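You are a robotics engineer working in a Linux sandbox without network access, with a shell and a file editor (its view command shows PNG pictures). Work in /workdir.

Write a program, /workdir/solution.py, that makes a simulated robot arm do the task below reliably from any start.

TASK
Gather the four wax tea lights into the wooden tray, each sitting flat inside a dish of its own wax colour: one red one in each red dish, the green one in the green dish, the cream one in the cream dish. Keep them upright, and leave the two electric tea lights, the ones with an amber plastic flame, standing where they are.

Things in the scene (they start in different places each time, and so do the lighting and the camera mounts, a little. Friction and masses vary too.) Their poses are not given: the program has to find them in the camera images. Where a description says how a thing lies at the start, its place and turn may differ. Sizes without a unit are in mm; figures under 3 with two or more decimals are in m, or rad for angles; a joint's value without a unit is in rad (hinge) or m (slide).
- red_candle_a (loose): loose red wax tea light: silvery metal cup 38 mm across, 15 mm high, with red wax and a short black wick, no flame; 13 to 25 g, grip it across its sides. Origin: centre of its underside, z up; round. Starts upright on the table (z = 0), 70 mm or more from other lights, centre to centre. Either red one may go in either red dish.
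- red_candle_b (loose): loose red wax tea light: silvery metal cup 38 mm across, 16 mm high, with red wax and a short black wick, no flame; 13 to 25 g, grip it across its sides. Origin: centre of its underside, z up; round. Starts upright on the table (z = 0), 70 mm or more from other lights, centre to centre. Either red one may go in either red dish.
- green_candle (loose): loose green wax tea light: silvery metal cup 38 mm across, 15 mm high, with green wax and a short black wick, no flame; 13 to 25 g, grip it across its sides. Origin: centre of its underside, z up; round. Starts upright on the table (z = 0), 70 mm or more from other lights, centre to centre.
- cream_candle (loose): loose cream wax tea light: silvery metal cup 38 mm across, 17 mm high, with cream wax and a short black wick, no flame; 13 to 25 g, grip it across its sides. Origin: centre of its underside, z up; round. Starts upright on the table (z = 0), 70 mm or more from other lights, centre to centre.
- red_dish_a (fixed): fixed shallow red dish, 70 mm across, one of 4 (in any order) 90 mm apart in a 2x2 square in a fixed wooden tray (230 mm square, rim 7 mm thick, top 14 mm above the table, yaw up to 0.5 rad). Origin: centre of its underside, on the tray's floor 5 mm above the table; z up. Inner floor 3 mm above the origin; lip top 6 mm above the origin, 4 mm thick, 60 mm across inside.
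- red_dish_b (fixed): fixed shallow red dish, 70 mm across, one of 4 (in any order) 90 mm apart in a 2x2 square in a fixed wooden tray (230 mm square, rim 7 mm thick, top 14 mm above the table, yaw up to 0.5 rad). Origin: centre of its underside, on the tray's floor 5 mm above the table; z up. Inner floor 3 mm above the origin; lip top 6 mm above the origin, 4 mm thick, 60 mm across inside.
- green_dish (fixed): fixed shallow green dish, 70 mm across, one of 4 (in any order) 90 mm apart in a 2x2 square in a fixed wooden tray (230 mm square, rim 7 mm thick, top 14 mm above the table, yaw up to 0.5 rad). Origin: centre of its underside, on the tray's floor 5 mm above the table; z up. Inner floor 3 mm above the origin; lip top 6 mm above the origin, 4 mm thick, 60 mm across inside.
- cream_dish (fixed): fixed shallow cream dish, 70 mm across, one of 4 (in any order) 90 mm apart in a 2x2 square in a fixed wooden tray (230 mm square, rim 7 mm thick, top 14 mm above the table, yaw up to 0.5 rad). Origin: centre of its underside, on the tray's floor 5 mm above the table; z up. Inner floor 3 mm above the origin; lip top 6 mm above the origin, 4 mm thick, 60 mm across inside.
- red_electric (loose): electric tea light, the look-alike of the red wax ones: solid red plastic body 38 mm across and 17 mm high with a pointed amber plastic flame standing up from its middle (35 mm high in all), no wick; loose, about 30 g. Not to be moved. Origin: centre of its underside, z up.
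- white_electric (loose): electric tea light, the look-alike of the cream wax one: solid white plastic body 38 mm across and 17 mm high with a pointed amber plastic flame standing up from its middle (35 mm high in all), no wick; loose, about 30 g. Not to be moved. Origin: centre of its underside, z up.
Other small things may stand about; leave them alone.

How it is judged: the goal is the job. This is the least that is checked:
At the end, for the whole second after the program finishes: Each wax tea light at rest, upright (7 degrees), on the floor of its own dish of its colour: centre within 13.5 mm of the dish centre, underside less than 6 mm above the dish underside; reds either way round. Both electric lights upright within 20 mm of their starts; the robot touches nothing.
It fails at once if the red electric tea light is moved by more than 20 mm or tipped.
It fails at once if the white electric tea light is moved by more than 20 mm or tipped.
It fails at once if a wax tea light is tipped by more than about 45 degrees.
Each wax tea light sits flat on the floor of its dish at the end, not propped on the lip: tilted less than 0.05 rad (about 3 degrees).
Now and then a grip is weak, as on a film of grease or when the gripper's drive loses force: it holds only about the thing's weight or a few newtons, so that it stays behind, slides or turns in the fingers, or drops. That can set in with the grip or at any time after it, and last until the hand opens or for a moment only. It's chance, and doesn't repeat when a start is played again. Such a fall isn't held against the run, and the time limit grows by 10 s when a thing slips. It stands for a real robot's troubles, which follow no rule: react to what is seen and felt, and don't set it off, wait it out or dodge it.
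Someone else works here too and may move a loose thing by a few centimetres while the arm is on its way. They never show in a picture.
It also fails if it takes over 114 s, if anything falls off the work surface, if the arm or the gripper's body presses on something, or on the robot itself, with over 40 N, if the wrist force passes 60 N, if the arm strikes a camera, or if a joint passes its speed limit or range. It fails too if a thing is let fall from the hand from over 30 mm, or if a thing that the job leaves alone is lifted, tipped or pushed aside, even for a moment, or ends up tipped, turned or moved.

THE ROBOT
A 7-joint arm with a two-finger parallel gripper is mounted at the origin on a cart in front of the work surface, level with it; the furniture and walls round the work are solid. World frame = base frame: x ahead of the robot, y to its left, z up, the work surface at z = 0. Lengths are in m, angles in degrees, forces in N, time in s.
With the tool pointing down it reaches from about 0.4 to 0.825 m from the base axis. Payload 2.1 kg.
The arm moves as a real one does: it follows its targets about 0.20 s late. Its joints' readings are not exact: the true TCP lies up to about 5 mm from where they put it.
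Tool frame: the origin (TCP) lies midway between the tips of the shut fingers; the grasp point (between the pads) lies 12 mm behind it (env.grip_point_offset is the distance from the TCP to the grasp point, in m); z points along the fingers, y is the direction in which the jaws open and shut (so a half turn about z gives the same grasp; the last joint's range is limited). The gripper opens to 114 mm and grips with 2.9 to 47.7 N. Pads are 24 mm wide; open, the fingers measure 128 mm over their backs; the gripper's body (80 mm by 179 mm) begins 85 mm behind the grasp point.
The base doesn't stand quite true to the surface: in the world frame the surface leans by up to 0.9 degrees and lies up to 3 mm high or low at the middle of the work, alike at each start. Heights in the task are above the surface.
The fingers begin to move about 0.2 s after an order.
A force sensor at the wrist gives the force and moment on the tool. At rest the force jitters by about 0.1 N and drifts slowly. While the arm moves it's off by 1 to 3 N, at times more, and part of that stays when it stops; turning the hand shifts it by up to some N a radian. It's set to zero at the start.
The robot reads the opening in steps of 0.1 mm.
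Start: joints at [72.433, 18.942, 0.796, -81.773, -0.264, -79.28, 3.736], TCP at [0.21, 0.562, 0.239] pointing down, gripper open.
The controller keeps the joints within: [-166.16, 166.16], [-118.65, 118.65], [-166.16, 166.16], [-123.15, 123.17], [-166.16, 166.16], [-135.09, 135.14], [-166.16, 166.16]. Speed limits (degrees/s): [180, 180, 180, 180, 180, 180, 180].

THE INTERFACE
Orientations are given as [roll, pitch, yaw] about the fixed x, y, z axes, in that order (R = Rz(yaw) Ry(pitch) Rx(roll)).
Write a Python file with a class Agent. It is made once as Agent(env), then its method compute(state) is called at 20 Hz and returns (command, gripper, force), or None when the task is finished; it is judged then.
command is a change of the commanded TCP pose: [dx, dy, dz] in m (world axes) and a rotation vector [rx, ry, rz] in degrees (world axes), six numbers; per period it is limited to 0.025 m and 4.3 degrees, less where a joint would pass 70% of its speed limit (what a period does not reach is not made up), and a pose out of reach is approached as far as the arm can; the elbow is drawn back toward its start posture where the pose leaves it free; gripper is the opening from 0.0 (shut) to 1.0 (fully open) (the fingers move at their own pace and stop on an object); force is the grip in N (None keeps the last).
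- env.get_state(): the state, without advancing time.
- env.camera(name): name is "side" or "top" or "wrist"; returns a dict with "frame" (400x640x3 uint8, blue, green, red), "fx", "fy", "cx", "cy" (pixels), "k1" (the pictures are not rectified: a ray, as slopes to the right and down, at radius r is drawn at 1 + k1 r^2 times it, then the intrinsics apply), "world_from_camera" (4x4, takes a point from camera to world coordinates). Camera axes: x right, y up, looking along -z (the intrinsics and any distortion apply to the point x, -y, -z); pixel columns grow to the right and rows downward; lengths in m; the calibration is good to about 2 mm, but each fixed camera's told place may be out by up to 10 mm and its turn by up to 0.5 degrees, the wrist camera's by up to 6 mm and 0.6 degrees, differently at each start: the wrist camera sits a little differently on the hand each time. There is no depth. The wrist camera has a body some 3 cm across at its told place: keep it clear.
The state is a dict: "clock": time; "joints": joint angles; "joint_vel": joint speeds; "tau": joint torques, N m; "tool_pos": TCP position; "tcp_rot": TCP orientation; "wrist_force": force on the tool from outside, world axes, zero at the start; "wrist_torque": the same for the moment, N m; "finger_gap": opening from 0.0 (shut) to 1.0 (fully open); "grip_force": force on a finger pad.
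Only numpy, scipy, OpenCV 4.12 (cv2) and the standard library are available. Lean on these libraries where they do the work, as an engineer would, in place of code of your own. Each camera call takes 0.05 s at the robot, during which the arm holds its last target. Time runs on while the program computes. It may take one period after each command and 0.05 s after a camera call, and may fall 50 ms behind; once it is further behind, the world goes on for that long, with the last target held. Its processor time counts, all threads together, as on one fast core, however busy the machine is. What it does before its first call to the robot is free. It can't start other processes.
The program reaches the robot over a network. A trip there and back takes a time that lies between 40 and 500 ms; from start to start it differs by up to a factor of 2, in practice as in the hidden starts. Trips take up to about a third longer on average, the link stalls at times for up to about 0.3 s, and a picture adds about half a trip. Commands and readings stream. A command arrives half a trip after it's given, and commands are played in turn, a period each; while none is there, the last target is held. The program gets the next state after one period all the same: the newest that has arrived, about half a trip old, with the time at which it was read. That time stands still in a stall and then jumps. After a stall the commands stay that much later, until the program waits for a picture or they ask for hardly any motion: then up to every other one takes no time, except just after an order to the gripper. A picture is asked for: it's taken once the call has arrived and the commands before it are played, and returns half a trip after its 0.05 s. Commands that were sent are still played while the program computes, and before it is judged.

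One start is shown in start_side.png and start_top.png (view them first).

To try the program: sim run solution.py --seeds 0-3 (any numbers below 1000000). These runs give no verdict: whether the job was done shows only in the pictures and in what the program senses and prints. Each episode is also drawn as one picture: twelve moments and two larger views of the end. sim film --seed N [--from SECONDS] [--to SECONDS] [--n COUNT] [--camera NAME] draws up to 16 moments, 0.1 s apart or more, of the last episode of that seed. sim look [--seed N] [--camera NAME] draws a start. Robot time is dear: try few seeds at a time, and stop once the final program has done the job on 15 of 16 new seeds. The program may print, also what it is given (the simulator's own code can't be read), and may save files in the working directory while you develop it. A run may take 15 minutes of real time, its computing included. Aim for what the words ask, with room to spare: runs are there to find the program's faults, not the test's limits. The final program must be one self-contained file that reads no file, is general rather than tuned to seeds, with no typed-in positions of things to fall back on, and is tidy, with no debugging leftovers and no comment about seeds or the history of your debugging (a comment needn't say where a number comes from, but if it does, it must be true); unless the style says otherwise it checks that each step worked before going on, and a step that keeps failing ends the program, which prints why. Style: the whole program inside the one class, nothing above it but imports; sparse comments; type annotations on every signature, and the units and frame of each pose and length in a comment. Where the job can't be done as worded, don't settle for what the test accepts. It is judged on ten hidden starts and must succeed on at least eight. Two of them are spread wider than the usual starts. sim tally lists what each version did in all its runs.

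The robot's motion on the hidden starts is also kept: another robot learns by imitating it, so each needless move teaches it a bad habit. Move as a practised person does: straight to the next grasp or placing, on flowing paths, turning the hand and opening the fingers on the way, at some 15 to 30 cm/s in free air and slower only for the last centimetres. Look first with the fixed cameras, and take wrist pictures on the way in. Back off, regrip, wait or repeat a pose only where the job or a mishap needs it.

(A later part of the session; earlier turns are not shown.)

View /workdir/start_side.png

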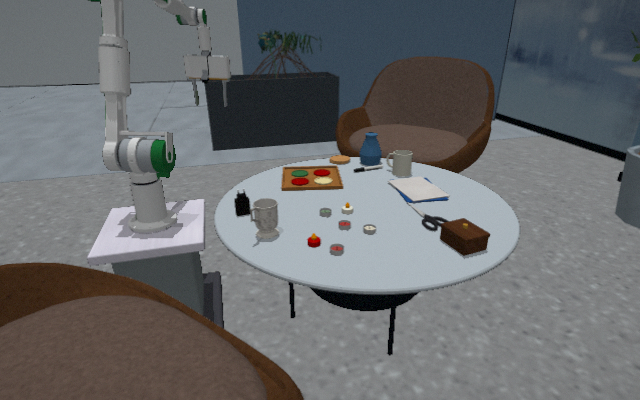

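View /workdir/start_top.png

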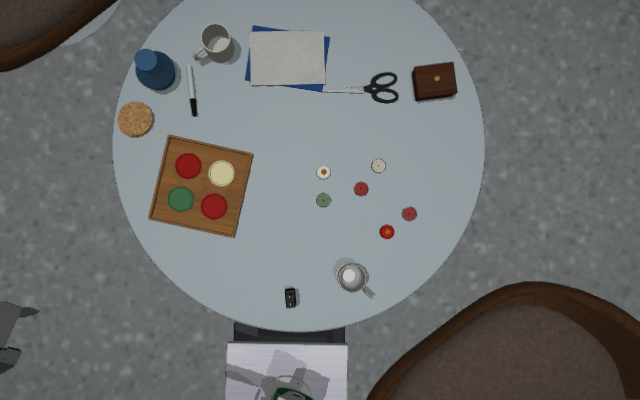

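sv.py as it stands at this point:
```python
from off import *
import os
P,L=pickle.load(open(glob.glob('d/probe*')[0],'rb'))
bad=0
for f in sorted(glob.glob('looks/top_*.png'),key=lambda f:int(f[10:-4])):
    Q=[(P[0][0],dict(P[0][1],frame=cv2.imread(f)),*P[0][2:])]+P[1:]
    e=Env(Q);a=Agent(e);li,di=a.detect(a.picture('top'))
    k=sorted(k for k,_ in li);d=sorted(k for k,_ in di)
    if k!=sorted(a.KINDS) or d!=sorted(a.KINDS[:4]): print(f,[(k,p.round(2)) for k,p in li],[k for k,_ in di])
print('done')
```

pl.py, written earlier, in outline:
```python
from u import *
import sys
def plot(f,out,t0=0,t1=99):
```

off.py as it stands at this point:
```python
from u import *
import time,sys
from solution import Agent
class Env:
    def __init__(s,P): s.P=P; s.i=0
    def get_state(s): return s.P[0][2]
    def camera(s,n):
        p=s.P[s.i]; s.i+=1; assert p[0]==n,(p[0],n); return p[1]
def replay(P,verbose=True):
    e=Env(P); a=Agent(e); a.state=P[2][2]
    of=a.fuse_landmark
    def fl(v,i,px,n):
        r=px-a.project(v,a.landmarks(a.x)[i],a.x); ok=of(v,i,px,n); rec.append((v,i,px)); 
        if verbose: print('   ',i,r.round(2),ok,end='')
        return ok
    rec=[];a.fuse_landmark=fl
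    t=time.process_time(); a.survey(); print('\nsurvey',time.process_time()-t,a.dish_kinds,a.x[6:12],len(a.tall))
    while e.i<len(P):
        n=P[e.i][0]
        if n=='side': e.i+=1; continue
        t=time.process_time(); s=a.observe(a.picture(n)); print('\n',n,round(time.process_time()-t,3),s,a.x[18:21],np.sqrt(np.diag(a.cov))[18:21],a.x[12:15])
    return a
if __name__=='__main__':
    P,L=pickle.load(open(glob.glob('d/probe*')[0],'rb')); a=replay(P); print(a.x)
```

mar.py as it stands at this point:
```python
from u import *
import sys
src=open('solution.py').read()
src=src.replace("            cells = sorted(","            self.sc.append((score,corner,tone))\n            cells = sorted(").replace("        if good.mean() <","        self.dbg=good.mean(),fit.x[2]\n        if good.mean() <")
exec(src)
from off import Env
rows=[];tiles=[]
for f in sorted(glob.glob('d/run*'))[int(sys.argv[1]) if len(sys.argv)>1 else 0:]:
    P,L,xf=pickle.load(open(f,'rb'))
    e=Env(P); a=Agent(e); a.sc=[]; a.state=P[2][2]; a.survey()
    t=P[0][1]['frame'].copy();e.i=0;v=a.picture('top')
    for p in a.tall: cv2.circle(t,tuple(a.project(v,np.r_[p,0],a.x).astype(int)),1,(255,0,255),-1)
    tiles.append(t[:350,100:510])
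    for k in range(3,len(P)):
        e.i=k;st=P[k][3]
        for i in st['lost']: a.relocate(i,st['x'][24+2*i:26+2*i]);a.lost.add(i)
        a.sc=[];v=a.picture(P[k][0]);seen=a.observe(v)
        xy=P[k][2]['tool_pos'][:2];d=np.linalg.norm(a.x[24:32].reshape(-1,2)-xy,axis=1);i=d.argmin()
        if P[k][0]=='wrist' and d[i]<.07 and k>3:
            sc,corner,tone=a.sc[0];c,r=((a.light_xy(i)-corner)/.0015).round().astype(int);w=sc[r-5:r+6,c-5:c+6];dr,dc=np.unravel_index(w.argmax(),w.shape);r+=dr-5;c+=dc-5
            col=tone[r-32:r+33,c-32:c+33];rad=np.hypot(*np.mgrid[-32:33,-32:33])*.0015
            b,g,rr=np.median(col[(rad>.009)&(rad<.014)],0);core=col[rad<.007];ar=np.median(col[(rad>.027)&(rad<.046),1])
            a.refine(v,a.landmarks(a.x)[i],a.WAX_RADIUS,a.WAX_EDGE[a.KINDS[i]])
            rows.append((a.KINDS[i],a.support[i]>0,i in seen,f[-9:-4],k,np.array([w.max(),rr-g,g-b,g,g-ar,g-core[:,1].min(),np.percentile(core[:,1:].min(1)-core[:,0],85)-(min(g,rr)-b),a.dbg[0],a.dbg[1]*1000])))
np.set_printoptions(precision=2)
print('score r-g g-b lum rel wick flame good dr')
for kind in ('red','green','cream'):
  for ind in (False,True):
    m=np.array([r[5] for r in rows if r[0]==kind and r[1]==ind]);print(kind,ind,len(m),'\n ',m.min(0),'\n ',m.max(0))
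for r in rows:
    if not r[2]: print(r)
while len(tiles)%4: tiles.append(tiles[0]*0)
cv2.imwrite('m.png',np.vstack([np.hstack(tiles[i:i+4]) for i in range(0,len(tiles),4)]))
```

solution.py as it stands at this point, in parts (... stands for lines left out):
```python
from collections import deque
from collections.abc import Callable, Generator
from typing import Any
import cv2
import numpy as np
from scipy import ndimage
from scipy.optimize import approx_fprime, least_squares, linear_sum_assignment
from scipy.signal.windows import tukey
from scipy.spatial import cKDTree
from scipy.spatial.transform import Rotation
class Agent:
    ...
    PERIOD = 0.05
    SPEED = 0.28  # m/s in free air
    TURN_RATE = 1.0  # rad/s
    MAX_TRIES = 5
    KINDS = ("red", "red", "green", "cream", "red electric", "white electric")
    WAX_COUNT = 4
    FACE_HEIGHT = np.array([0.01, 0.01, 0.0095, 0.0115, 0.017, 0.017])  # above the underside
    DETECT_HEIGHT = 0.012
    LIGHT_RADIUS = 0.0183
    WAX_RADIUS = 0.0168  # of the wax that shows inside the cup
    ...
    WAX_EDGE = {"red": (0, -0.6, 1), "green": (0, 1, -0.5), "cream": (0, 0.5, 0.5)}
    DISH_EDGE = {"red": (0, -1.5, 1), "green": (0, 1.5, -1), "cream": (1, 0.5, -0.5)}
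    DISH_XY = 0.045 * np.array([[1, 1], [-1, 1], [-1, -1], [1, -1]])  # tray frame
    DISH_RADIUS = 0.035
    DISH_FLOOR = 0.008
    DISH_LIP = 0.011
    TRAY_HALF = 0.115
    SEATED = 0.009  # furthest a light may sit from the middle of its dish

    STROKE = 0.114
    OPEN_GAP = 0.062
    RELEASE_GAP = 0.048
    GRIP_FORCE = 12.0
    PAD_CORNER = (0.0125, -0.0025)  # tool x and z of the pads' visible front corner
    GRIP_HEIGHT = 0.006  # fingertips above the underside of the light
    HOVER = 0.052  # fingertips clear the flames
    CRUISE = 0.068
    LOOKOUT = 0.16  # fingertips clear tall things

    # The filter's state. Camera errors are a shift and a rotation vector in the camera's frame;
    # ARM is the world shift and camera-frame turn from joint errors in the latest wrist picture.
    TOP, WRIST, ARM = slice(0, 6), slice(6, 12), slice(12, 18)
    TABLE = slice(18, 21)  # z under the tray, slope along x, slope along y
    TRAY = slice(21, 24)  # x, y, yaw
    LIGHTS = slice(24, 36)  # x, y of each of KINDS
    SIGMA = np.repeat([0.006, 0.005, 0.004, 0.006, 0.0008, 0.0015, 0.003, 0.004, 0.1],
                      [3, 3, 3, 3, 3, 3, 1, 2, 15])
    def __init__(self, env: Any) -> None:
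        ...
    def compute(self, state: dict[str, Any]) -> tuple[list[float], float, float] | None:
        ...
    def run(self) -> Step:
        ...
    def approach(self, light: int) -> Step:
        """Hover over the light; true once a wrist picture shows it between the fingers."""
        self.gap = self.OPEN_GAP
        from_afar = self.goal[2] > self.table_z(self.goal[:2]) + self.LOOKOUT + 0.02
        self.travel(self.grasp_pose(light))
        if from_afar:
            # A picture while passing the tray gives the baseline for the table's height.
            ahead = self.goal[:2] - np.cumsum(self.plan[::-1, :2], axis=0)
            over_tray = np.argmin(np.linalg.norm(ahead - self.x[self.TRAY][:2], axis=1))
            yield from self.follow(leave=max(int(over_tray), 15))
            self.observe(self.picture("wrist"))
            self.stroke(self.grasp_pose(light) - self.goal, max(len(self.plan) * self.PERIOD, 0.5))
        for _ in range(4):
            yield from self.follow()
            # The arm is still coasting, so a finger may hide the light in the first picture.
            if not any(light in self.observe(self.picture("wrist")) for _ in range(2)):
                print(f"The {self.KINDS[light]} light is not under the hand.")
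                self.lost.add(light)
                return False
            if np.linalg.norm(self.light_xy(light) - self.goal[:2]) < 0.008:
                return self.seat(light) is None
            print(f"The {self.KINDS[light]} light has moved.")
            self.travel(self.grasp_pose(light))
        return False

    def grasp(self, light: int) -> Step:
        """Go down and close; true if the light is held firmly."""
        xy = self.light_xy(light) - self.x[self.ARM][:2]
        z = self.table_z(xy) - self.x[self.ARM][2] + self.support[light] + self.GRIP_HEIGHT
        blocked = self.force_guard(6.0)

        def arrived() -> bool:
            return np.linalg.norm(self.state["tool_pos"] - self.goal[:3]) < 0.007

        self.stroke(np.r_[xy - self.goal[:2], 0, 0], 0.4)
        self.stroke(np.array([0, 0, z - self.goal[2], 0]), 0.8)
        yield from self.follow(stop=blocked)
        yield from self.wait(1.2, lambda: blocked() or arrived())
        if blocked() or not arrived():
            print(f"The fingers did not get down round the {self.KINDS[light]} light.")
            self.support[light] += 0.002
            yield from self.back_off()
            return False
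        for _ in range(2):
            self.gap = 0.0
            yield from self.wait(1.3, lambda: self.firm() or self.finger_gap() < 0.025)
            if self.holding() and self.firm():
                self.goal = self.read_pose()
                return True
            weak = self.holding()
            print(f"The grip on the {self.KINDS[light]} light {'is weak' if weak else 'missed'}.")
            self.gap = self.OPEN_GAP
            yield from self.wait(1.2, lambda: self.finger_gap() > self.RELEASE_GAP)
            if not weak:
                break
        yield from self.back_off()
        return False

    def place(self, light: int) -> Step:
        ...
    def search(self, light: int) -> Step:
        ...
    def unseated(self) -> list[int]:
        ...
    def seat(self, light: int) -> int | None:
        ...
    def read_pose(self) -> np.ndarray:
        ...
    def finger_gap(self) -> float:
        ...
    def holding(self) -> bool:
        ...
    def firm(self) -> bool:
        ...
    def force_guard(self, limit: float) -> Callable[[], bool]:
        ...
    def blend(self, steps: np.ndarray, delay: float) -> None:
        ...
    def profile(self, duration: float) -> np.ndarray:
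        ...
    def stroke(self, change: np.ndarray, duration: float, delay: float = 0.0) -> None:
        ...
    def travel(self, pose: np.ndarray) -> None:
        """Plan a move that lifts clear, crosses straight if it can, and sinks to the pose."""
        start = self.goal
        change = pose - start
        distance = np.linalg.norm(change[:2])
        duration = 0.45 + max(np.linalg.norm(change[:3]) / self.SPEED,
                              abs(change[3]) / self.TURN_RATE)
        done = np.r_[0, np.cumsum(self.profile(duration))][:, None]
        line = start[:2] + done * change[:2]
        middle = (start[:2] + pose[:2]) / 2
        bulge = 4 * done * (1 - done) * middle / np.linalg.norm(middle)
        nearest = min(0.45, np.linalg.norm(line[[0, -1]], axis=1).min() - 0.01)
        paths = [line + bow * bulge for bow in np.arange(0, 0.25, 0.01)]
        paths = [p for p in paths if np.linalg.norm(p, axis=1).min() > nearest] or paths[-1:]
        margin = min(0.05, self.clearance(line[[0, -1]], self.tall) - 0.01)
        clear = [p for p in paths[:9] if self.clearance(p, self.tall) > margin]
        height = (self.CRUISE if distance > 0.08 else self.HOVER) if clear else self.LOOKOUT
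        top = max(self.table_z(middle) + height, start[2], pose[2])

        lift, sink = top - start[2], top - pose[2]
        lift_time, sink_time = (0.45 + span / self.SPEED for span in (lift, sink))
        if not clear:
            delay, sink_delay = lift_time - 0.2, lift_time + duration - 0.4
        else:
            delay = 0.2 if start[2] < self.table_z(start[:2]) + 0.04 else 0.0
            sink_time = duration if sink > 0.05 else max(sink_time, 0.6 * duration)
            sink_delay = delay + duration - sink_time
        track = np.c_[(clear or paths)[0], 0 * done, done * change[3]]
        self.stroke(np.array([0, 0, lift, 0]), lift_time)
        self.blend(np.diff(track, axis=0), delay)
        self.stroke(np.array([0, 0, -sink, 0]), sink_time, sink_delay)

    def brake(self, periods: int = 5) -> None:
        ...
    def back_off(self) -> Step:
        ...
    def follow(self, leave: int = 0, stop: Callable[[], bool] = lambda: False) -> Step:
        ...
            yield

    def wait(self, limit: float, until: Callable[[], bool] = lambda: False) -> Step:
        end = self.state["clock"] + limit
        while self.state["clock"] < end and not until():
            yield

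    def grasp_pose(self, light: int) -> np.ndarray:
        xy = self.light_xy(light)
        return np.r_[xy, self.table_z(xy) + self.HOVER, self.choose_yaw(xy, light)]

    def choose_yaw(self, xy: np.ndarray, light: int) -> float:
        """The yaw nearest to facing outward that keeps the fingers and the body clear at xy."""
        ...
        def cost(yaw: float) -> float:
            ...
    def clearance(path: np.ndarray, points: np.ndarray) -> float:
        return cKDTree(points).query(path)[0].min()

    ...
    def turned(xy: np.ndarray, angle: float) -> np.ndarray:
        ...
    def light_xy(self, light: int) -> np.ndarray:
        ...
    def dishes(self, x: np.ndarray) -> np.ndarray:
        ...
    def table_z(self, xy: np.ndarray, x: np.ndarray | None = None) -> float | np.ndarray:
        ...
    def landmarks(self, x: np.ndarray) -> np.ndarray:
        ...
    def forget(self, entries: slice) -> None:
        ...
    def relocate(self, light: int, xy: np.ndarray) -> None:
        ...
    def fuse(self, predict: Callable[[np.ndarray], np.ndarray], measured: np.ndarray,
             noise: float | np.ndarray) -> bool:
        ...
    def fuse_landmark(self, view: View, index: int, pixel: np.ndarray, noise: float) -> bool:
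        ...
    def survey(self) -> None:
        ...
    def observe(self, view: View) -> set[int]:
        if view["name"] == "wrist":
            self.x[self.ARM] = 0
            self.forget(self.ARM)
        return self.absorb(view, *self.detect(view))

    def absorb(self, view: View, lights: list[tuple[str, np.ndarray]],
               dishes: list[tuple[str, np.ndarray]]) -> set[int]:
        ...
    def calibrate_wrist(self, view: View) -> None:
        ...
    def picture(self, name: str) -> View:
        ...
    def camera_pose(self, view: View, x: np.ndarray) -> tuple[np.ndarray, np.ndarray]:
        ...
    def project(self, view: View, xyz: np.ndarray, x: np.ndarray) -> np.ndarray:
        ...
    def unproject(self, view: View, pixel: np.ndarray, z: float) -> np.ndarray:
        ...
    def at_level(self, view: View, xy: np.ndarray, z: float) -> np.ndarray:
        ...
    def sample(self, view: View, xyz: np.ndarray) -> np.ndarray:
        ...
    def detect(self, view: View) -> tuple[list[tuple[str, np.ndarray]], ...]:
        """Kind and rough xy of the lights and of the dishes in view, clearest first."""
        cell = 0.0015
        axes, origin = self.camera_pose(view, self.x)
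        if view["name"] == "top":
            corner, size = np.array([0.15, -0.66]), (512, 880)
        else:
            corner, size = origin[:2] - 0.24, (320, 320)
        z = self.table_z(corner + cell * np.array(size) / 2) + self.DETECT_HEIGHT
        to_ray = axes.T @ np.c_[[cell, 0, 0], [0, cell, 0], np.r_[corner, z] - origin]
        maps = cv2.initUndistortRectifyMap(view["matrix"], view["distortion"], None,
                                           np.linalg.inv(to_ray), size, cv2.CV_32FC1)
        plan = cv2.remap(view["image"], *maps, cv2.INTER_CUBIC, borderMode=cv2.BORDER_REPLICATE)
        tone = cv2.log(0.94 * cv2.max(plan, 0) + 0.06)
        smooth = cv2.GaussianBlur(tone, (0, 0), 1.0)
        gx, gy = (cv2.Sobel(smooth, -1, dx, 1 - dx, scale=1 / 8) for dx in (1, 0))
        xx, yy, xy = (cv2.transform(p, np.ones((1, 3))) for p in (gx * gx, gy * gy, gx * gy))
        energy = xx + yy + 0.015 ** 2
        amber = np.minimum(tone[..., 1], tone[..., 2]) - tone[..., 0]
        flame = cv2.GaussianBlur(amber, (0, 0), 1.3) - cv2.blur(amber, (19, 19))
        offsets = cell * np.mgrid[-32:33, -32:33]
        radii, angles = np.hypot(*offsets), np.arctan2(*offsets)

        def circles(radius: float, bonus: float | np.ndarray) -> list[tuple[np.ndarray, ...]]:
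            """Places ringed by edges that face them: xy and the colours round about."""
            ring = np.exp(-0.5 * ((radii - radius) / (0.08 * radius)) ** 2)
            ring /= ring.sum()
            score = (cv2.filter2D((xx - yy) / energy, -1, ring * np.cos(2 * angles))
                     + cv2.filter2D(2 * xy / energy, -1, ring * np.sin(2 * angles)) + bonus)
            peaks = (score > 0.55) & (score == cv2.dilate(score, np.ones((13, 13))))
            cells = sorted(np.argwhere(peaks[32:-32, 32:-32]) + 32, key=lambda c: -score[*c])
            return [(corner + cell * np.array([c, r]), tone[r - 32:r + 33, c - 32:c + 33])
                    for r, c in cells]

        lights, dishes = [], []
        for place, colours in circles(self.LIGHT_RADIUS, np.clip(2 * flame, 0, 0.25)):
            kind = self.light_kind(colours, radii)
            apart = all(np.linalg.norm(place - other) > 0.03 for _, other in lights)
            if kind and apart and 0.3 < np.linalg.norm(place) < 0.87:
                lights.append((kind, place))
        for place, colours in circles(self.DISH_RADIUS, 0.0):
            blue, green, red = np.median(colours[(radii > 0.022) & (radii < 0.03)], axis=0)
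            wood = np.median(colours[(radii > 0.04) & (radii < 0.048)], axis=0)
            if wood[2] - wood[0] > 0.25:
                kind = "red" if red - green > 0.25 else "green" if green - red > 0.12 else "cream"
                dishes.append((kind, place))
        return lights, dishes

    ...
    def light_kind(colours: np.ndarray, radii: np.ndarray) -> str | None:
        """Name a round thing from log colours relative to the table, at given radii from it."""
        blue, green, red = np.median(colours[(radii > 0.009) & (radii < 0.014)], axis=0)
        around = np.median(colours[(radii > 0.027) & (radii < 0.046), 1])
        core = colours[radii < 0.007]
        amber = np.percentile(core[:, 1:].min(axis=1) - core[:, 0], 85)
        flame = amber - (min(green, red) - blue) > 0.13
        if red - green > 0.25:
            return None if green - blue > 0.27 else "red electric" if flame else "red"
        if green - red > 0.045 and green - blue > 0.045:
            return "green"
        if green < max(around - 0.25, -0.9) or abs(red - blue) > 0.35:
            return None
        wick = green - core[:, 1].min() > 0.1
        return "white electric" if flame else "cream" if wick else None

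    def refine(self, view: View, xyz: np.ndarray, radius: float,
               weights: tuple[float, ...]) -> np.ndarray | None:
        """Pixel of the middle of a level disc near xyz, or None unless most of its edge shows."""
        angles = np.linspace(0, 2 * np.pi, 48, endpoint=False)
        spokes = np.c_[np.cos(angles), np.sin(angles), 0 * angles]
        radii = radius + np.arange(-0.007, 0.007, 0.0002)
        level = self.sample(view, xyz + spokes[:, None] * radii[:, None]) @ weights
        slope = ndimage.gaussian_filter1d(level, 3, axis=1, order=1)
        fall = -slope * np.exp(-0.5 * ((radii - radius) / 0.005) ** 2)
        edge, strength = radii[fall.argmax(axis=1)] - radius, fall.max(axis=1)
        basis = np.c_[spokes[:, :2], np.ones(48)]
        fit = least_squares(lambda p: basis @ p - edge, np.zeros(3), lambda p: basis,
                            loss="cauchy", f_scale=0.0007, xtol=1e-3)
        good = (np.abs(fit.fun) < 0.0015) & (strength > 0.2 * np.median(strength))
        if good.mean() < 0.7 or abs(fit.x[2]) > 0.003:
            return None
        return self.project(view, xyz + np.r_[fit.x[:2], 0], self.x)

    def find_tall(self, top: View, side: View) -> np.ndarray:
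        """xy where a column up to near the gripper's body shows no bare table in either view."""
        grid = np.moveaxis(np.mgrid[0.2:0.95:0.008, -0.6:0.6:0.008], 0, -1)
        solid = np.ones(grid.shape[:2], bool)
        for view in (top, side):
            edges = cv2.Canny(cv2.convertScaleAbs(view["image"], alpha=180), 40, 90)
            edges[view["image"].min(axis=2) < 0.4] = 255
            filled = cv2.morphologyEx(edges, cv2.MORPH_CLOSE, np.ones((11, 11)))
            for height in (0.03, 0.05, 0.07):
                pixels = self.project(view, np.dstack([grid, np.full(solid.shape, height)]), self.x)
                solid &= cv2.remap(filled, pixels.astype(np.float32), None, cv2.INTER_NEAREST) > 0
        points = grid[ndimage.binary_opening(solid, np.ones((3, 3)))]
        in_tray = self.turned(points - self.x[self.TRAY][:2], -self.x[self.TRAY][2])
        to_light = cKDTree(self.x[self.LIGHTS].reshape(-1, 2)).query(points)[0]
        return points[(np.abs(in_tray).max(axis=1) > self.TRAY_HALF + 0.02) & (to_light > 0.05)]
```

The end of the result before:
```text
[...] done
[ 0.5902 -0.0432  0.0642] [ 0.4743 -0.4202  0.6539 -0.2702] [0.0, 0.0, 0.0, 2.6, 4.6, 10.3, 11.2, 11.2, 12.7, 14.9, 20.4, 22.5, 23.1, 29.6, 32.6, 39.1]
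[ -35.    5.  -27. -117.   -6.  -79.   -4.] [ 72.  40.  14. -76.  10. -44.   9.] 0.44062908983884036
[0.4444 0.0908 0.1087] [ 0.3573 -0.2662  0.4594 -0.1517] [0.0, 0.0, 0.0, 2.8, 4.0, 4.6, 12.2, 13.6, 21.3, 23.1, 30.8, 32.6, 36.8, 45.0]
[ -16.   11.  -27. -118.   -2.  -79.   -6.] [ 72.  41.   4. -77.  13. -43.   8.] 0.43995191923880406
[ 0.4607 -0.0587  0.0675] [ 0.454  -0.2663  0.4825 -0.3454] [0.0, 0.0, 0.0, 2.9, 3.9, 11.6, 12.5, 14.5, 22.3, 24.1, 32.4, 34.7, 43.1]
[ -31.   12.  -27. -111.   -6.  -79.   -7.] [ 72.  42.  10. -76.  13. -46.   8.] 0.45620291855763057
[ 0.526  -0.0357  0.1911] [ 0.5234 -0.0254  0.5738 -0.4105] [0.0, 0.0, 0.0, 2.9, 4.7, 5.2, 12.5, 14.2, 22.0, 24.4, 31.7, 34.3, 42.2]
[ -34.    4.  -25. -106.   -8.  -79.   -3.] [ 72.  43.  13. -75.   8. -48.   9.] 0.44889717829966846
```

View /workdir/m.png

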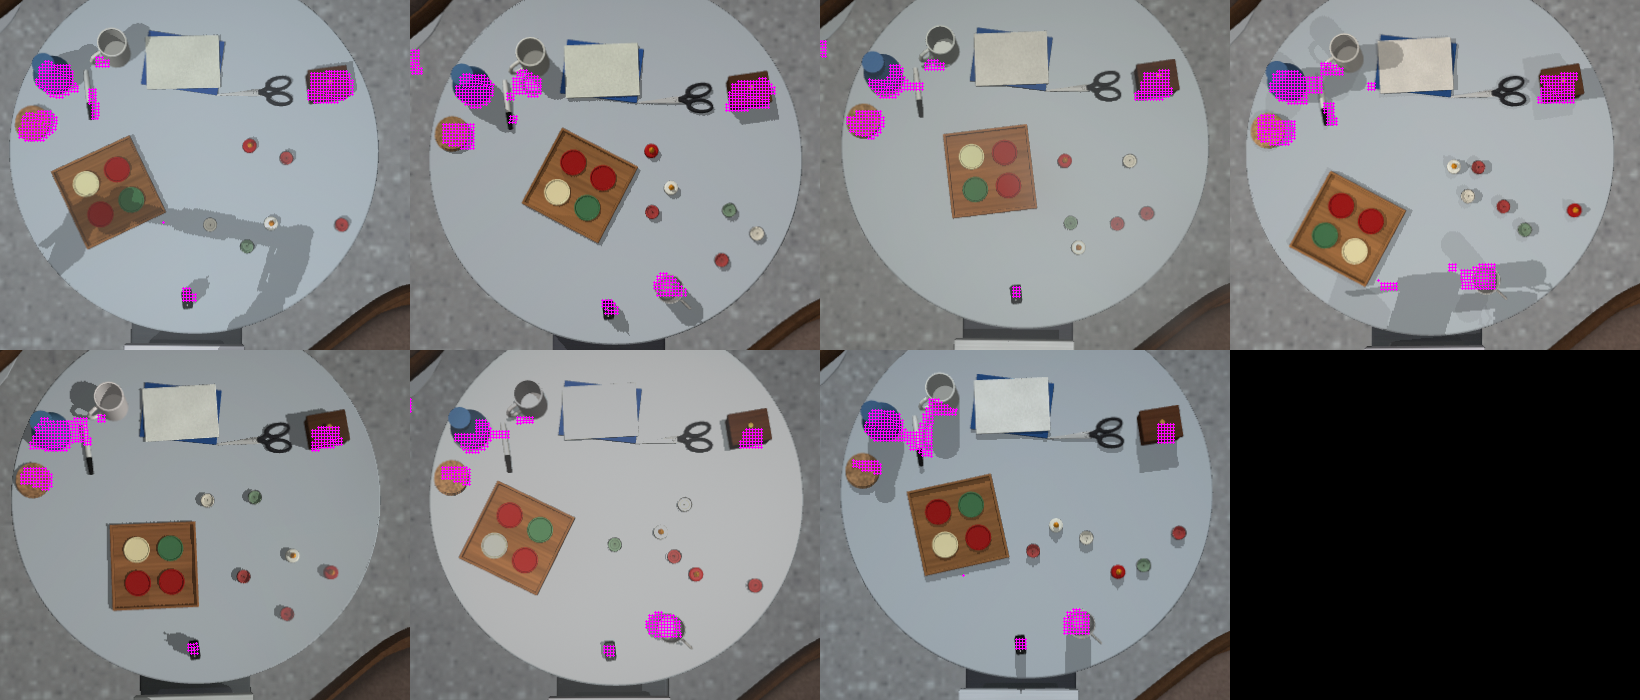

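```bash
cd /workdir; cat > ed.py <<'E'
s=open('solution.py').read()
def rep(a,b):
    global s
    assert s.count(a)==1,a
    s=s.replace(a,b)
def between(a,b,new):
    global s
    i=s.index(a);j=s.index(b,i) if b else len(s);s=s[:i]+new+s[j:]
def save(): open('solution.py','w').write(s)
E
python3 - <<'E'
from ed import *
between("        points = grid[ndimage",None,'''        in_tray = self.turned(grid - self.x[self.TRAY][:2], -self.x[self.TRAY][2])
        solid &= np.abs(in_tray).max(axis=-1) > self.TRAY_HALF + 0.02
        solid &= cKDTree(self.x[self.LIGHTS].reshape(-1, 2)).query(grid)[0] > 0.05
        return grid[ndimage.binary_opening(solid, np.ones((3, 3)))]
''')
rep("        clear = [p for p in paths[:9] if self.clearance(p, self.tall) > margin]",
"        low = start[2] + done[:, 0] * change[2] < self.table_z(middle) + self.LOOKOUT - 0.02\n        clear = [p for p in paths[:9] if self.clearance(p[low], self.tall) >= margin]")
rep("query(path)[0].min()","query(path)[0].min(initial=1.0)")
rep('''            return "green"\n''','''            return "green" if green - red < 0.26 else None\n''')
rep("< 0.87:","< 0.845:")
save()
E
python3 sv.py; cat solution.py wrap.txt > dev.py; sim run dev.py --seeds 100-103
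```

```text
done
seed 100: ran (35.53 s, 0.23 s of it while the program computed)
  peaks (forces smoothed over 0.04 s; joint_speed as a share of its limit): {'wrist_N': 5.57, 'joint_speed': 0.18}
  printed:
      wrist [ 0.5 -4.2 -1.6] tall 444
    The red light has moved.
      t=6.31 grasp 1 True off [-0.1  0.8] trueh 6.1 gap 37.6 xyerr [-0.6 -0.8]
      t=9.50 place 1 dist 2.3 set()
      t=12.96 grasp 2 True off [-1.5 -0.9] trueh 7.6 gap 37.1 xyerr [ 0.2 -0.3]
      t=17.05 place 2 dist 1.2 set()
      t=21.14 grasp 3 True off [-0.8 -0.1] trueh 3.5 gap 37.1 xyerr [-0.8  0.1]
      t=25.18 place 3 dist 0.7 set()
      t=29.12 grasp 0 True off [-0.4  0.1] trueh 4.6 gap 37.6 xyerr [-0.1 -0. ]
      t=33.67 place 0 dist 1.8 set()
    All four wax lights were seen seated in their dishes.
      final [1.8 3.1 1.2 0.4] pics 14
    /workdir/d/run1799222930.73.pkl
seed 101: ran (35.4 s, 0.2 s of it while the program computed)
  peaks (forces smoothed over 0.04 s; joint_speed as a share of its limit): {'wrist_N': 8.88, 'joint_speed': 0.18}
  printed:
      wrist [-0.5 -3.6 -0.1] tall 369
      t=5.68 grasp 0 True off [-1.4 -1.7] trueh 5.6 gap 37.3 xyerr [-0.5 -1.9]
      t=8.84 place 0 dist 0.1 set()
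      t=12.81 grasp 1 True off [-0.4  1. ] trueh 7.0 gap 37.0 xyerr [-0.2  0.4]
      t=16.91 place 1 dist 1.8 set()
      t=20.79 grasp 3 True off [-0.2 -0.9] trueh 7.8 gap 37.1 xyerr [ 0.4 -0.3]
      t=25.00 place 3 dist 1.1 set()
      t=29.15 grasp 2 True off [-0.5  0.2] trueh 4.8 gap 37.3 xyerr [-0.9  0.1]
      t=33.40 place 2 dist 0.6 set()
    All four wax lights were seen seated in their dishes.
      final [0.2 1.8 0.6 1.1] pics 13
    /workdir/d/run1799222930.55.pkl
seed 102: ran (44.08 s, 0.62 s of it while the program computed)
  peaks (forces smoothed over 0.04 s; joint_speed as a share of its limit): {'wrist_N': 8.3, 'joint_speed': 0.18}; upsets: ['red_candle_a was moved 26 mm at 3.6 s']
  printed:
      wrist [ 0.6  2.3 -5.7] tall 366
      t=5.78 grasp 2 True off [-1.8 -1.6] trueh 4.1 gap 37.0 xyerr [-0.6 -1.6]
      t=9.38 place 2 dist 1.7 set()
      t=13.10 grasp 1 True off [0.3 0.3] trueh 6.1 gap 37.1 xyerr [0.1 0.4]
      t=16.76 place 1 dist 1.3 set()
      t=20.32 grasp 0 True off [-0.5  0.4] trueh 6.3 gap 37.1 xyerr [-0.3  0.1]
      t=24.28 place 0 dist 0.7 set()
    The cream light is not under the hand.
    The cream light is not under the hand.
    The cream light is not under the hand.
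    The cream light is not under the hand.
    The cream light is not under the hand.
    Stopped: the cream light failed 5 times
      final [  0.8   1.1   1.6 435.9] pics 35
    /workdir/d/run1799222930.61.pkl
seed 103: ran (30.84 s, 0.23 s of it while the program computed)
  peaks (forces smoothed over 0.04 s; joint_speed as a share of its limit): {'wrist_N': 7.76, 'joint_speed': 0.2}; upsets: ['red_candle_a was moved 18 mm at 10.0 s']
  printed:
      wrist [-2.4 -3.1 -2.2] tall 484
      t=4.95 grasp 3 True off [-2.3 -2.1] trueh 4.1 gap 37.3 xyerr [-0.8 -2.2]
      t=8.31 place 3 dist 0.6 set()
      t=11.35 grasp 0 True off [-0.6 -0.4] trueh 6.1 gap 37.1 xyerr [-0.1 -0.3]
      t=14.51 place 0 dist 0.6 set()
      t=17.63 grasp 2 True off [-0.4  0. ] trueh 5.6 gap 37.3 xyerr [-0.4  0. ]
      t=20.62 place 2 dist 4.1 set()
      t=24.58 grasp 1 True off [-0.1  0.5] trueh 5.6 gap 37.0 xyerr [-0.2  0.1]
      t=29.08 place 1 dist 0.6 set()
    All four wax lights were seen seated in their dishes.
      final [0.7 0.6 4.2 0.6] pics 13
    /workdir/d/run1799222930.69.pkl
seed 100 drawn, picture: /workdir/pics/film_12_100.png
seed 101 drawn, picture: /workdir/pics/film_12_101.png
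seed 102 drawn, picture: /workdir/pics/film_12_102.png
seed 103 drawn, picture: /workdir/pics/film_12_103.png
4 run
```

```bash
cd /workdir; python3 -c "
from pl import *
P,L,x=pickle.load(open('d/run1799222930.61.pkl','rb'));Q=pickle.load(open('d/run1799222930.73.pkl','rb'))[0]
im=[P[i][1]['frame'] for i in (0,11,12,13,14,15)]+[Q[i][1]['frame'] for i in (3,4,5)]
cv2.imwrite('m2.png',np.vstack([np.hstack(im[i:i+3]) for i in range(0,len(im),3)]))
for i in range(10,18): print(P[i][0],P[i][2]['tool_pos'],P[i][3]['x'][30:36],P[i][3]['lost'])
for i in range(3,7): print(Q[i][2]['tool_pos'],Q[i][3]['x'][24:28],Q[i][3]['x'][21:24])
plot('d/run1799222930.55.pkl','m.png',0,22)"
```

View /workdir/m2.png

View /workdir/m.png

```text
wrist [ 0.4598 -0.349   0.0544] [ 0.4577 -0.37    0.6875 -0.1275  0.4505 -0.1278] set()
wrist [ 0.4598 -0.349   0.0544] [ 0.4577 -0.37    0.6875 -0.1275  0.4505 -0.1278] set()
wrist [ 0.4579 -0.37    0.0658] [ 0.4577 -0.37    0.6875 -0.1275  0.4505 -0.1278] {3}
top [ 0.4579 -0.37    0.0658] [ 0.4577 -0.37    0.6875 -0.1275  0.4505 -0.1278] {3}
wrist [ 0.4575 -0.3698  0.1573] [ 0.4579 -0.3699  0.6874 -0.1275  0.4504 -0.1281] {3}
wrist [ 0.458  -0.3716  0.0777] [ 0.4562 -0.3708  0.6874 -0.1275  0.4504 -0.1281] set()
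wrist [ 0.458  -0.3716  0.0777] [ 0.4562 -0.3708  0.6874 -0.1275  0.4504 -0.1281] set()
wrist [ 0.4559 -0.3705  0.0661] [ 0.4562 -0.3708  0.6874 -0.1275  0.4504 -0.1281] {3}
[0.4555 0.1133 0.1163] [ 0.5389 -0.4339  0.5775 -0.1348] [0.6235 0.1044 2.6859]
[ 0.5657 -0.1124  0.059 ] [ 0.5389 -0.4339  0.5775 -0.1348] [0.6235 0.1044 2.6859]
[ 0.5795 -0.1323  0.0504] [ 0.5447 -0.4249  0.5832 -0.1259] [0.6293 0.1133 2.6863]
[0.5673 0.0927 0.0313] [ 0.5446 -0.4239  0.5699  0.0929] [0.6292 0.1139 2.6863]
```

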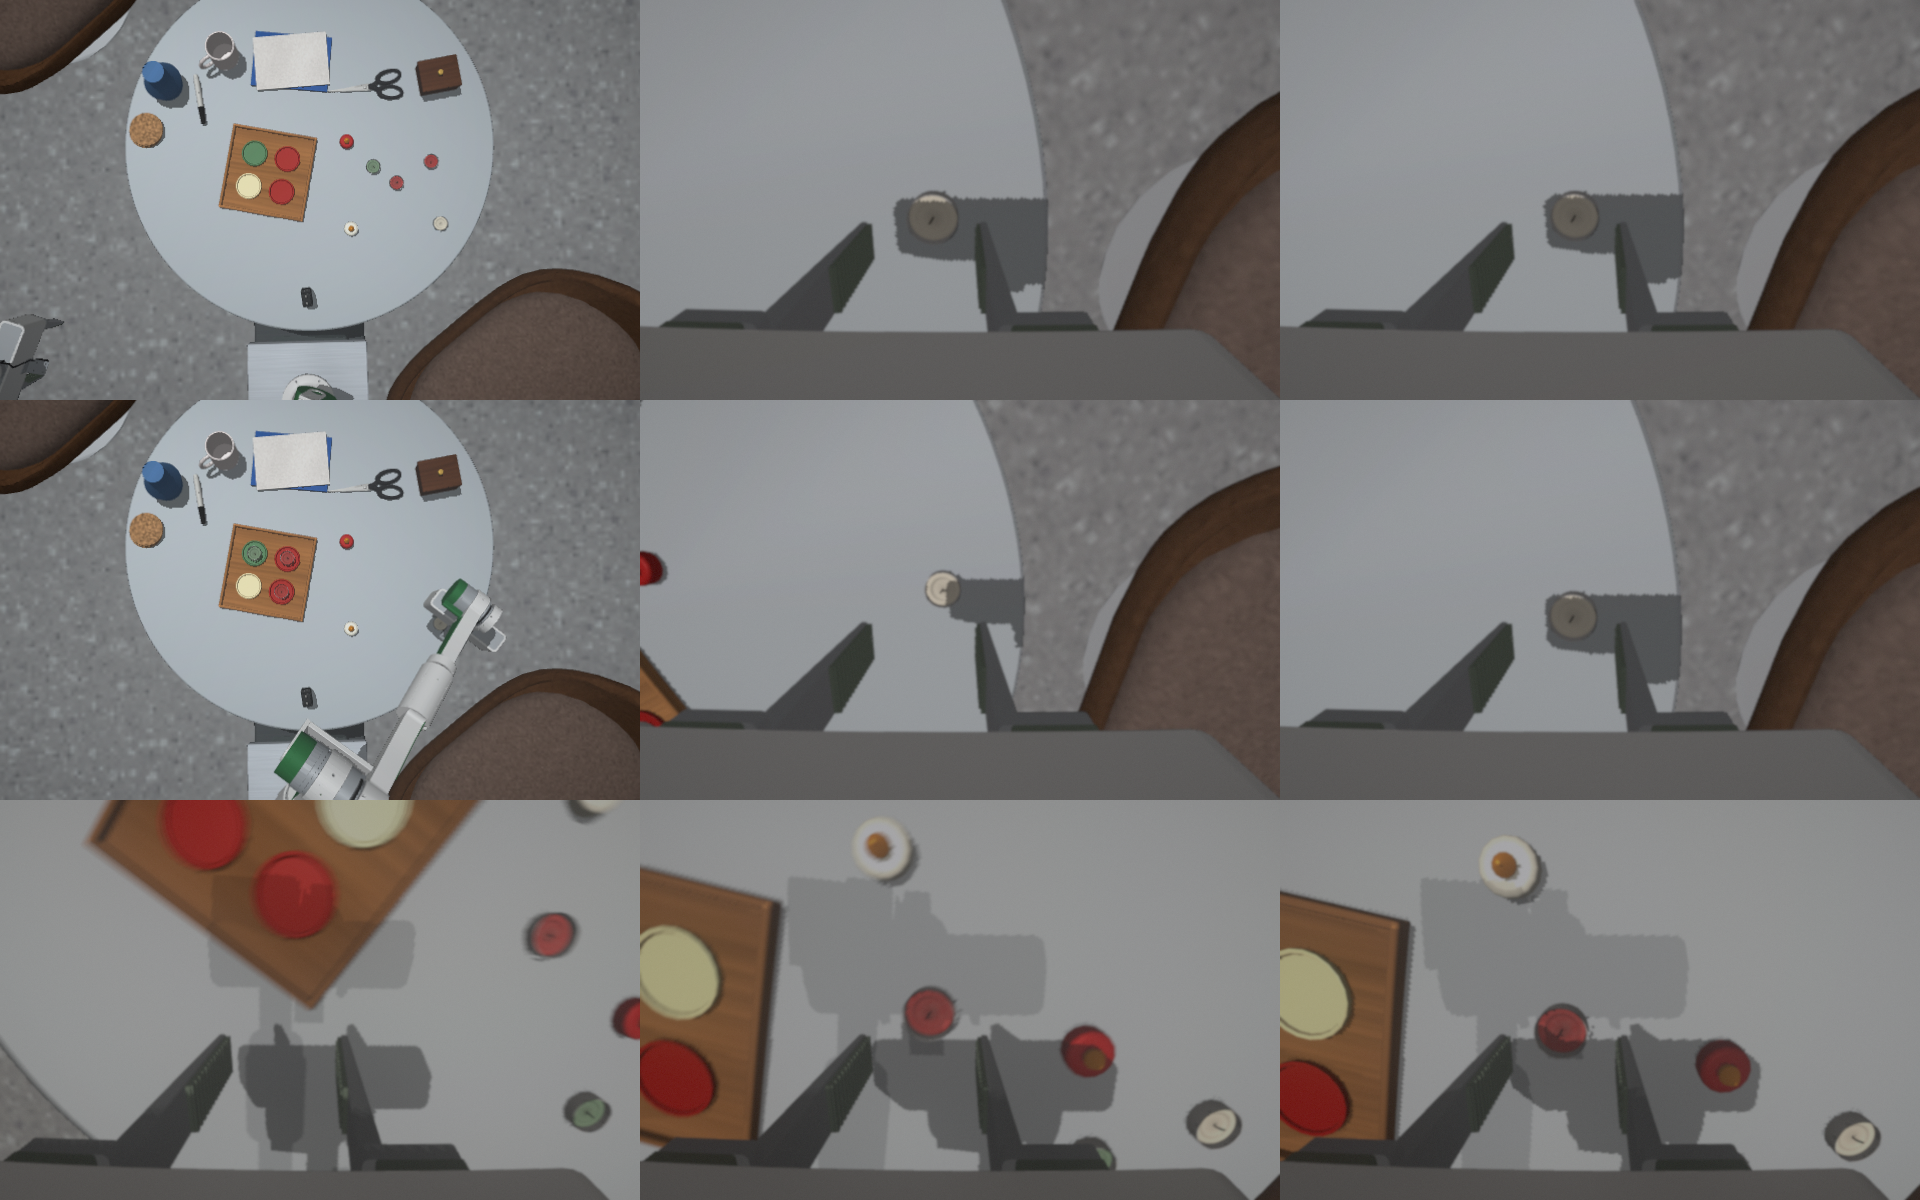

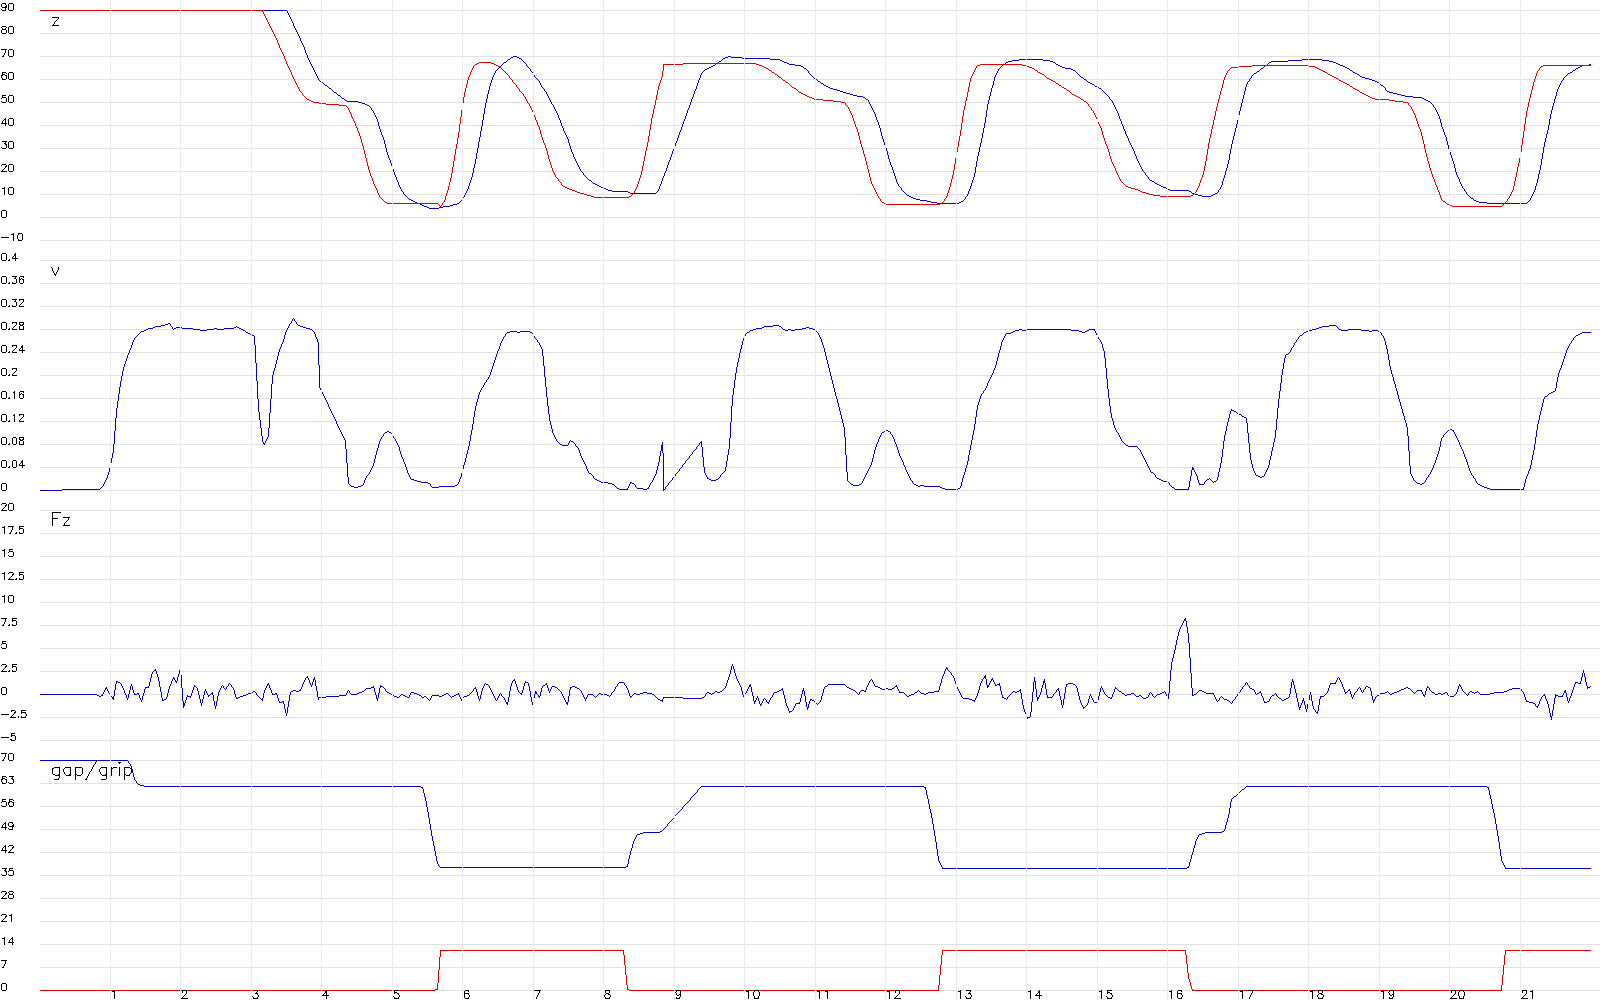

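```bash
cd /workdir; python3 - <<'E'
from ed import *
between("        if green < max(around","    def refine(",'''        if green < -1.2 or abs(red - blue) > 0.35:
            return None
        if flame:
            return "white electric"
        wick = green - core[:, 1].min() > 0.1
        return "cream" if wick and (green > around - 0.25 or red - blue > 0.08) else None

''')
between("            cells = sorted(","        lights, dishes = [], []",'''            cells = sorted(np.argwhere(peaks).tolist(), key=lambda at: -score[at[0], at[1]])
            return [(corner + cell * np.array([col, row]),
                     cv2.getRectSubPix(tone, radii.shape, (col, row))) for row, col in cells]

''')
between("            # A picture while passing the tray",'            self.observe(self.picture("wrist"))\n            self.stroke(self.grasp','''            # A picture of the tray on the way in fixes its place and the table's height.
            yield from self.follow(leave=max(self.tray_in_view(), 15))
''')
rep("    def grasp_pose(",'''    def tray_in_view(self) -> int:
        """Periods before the end of the plan at which the wrist camera best faces the tray."""
        def off_centre(pose: np.ndarray) -> float:
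            ahead, aside = self.turned(self.x[self.TRAY][:2] - pose[:2], -pose[3])
            return np.hypot(ahead - 0.06, 0.4 * aside) / (pose[2] + 0.18)

        poses = self.goal - np.cumsum(self.plan[::-1], axis=0)
        return int(np.argmin([off_centre(pose) for pose in poses]))

    def grasp_pose(''')
rep("            self.forget(self.ARM)\n","""            self.forget(self.ARM)
            smear = 0.15 * self.plan[:1, :3].sum(axis=0)  # along the way the hand is moving
            self.cov[self.ARM, self.ARM][:3, :3] += np.outer(smear, smear)
""")
rep("z = self.table_z(xy) - self.x[self.ARM][2] + self.support[light] + self.GRIP_HEIGHT","drop = self.table_z(xy) + self.support[light] + self.GRIP_HEIGHT - self.goal[2]")
rep('''        self.stroke(np.r_[xy - self.goal[:2], 0, 0], 0.4)
        self.stroke(np.array([0, 0, z - self.goal[2], 0]), 0.8)
''','''        self.stroke(np.r_[xy - self.goal[:2], 0.45 * drop, 0], 0.4)
        self.stroke(np.array([0, 0, 0.55 * drop, 0]), 0.8)
''')
rep("GRIP_HEIGHT = 0.006 ","GRIP_HEIGHT = 0.0065 ")
rep("self.goal[:2]) < 0.008:","self.goal[:2]) < 0.012:")
save()
E
python3 sv.py; python3 mar.py 2>&1| tail -30
python3 - <<'E'
from off import *
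for f in sorted(glob.glob('d/run*')):
    P,L,_=pickle.load(open(f,'rb'));e=Env(P);a=Agent(e);a.state=P[2][2];a.survey();v=a.picture('wrist');li,di=a.detect(v)
    print(f,[k for k,_ in li],[(k,a.refine(v,a.at_level(v,xy,.009),.035,a.DISH_EDGE[k]) is not None) for k,xy in di])
E
```

```text
done
score r-g g-b lum rel wick flame good dr
red False 26 
  [ 0.89  0.43  0.02 -1.28 -1.16  0.1   0.01  0.81 -0.08] 
  [ 1.    0.84  0.06 -0.72 -0.48  0.49  0.04  1.    0.65]
red True 22 
  [ 0.74  0.6   0.04 -1.3  -0.42  0.19  0.01  0.88 -0.19] 
  [ 0.89  0.82  0.09 -0.78  0.15  0.52  0.03  1.    0.49]
green False 11 
  [ 0.66 -0.12  0.13 -0.66 -0.6   0.17  0.01  0.62 -0.23] 
  [ 0.91 -0.08  0.2  -0.24 -0.06  0.65  0.03  0.98  0.42]
green True 12 
  [ 0.65 -0.12  0.16 -0.77  0.13  0.29  0.01  0.54 -1.56] 
  [ 0.93 -0.07  0.2  -0.23  0.35  0.56  0.02  1.    1.29]
cream False 30 
  [ 0.64  0.06  0.09 -0.46 -0.44  0.31  0.    0.58  0.17] 
  [0.85 0.07 0.11 0.05 0.19 0.84 0.01 1.   0.71]
cream True 12 
  [ 0.71  0.03  0.1  -0.49  0.08  0.29  0.    0.71 -0.09] 
  [0.86 0.07 0.11 0.07 0.64 0.62 0.01 1.   0.57]
d/run1799222430.07.pkl [] [('red', True), ('green', True), ('cream', True), ('red', True)]
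d/run1799222430.65.pkl ['red'] [('green', True), ('cream', True), ('red', False)]
d/run1799222587.18.pkl ['red electric', 'green'] [('red', True), ('green', True)]
d/run1799222587.24.pkl [] [('red', True), ('red', True), ('green', True), ('cream', True)]
d/run1799222587.41.pkl [] [('red', True), ('green', True), ('red', True), ('cream', True)]
d/run1799222587.54.pkl ['green'] [('red', True), ('cream', False), ('green', True)]
d/run1799222644.56.pkl ['red'] [('cream', True), ('red', True), ('green', False)]
d/run1799222930.55.pkl ['red'] [('green', True), ('red', True), ('red', False)]
d/run1799222930.61.pkl ['white electric', 'red electric'] [('cream', True), ('red', True)]
d/run1799222930.69.pkl [] [('cream', True), ('red', True)]
d/run1799222930.73.pkl ['red'] [('red', False), ('cream', False), ('red', False)]
```

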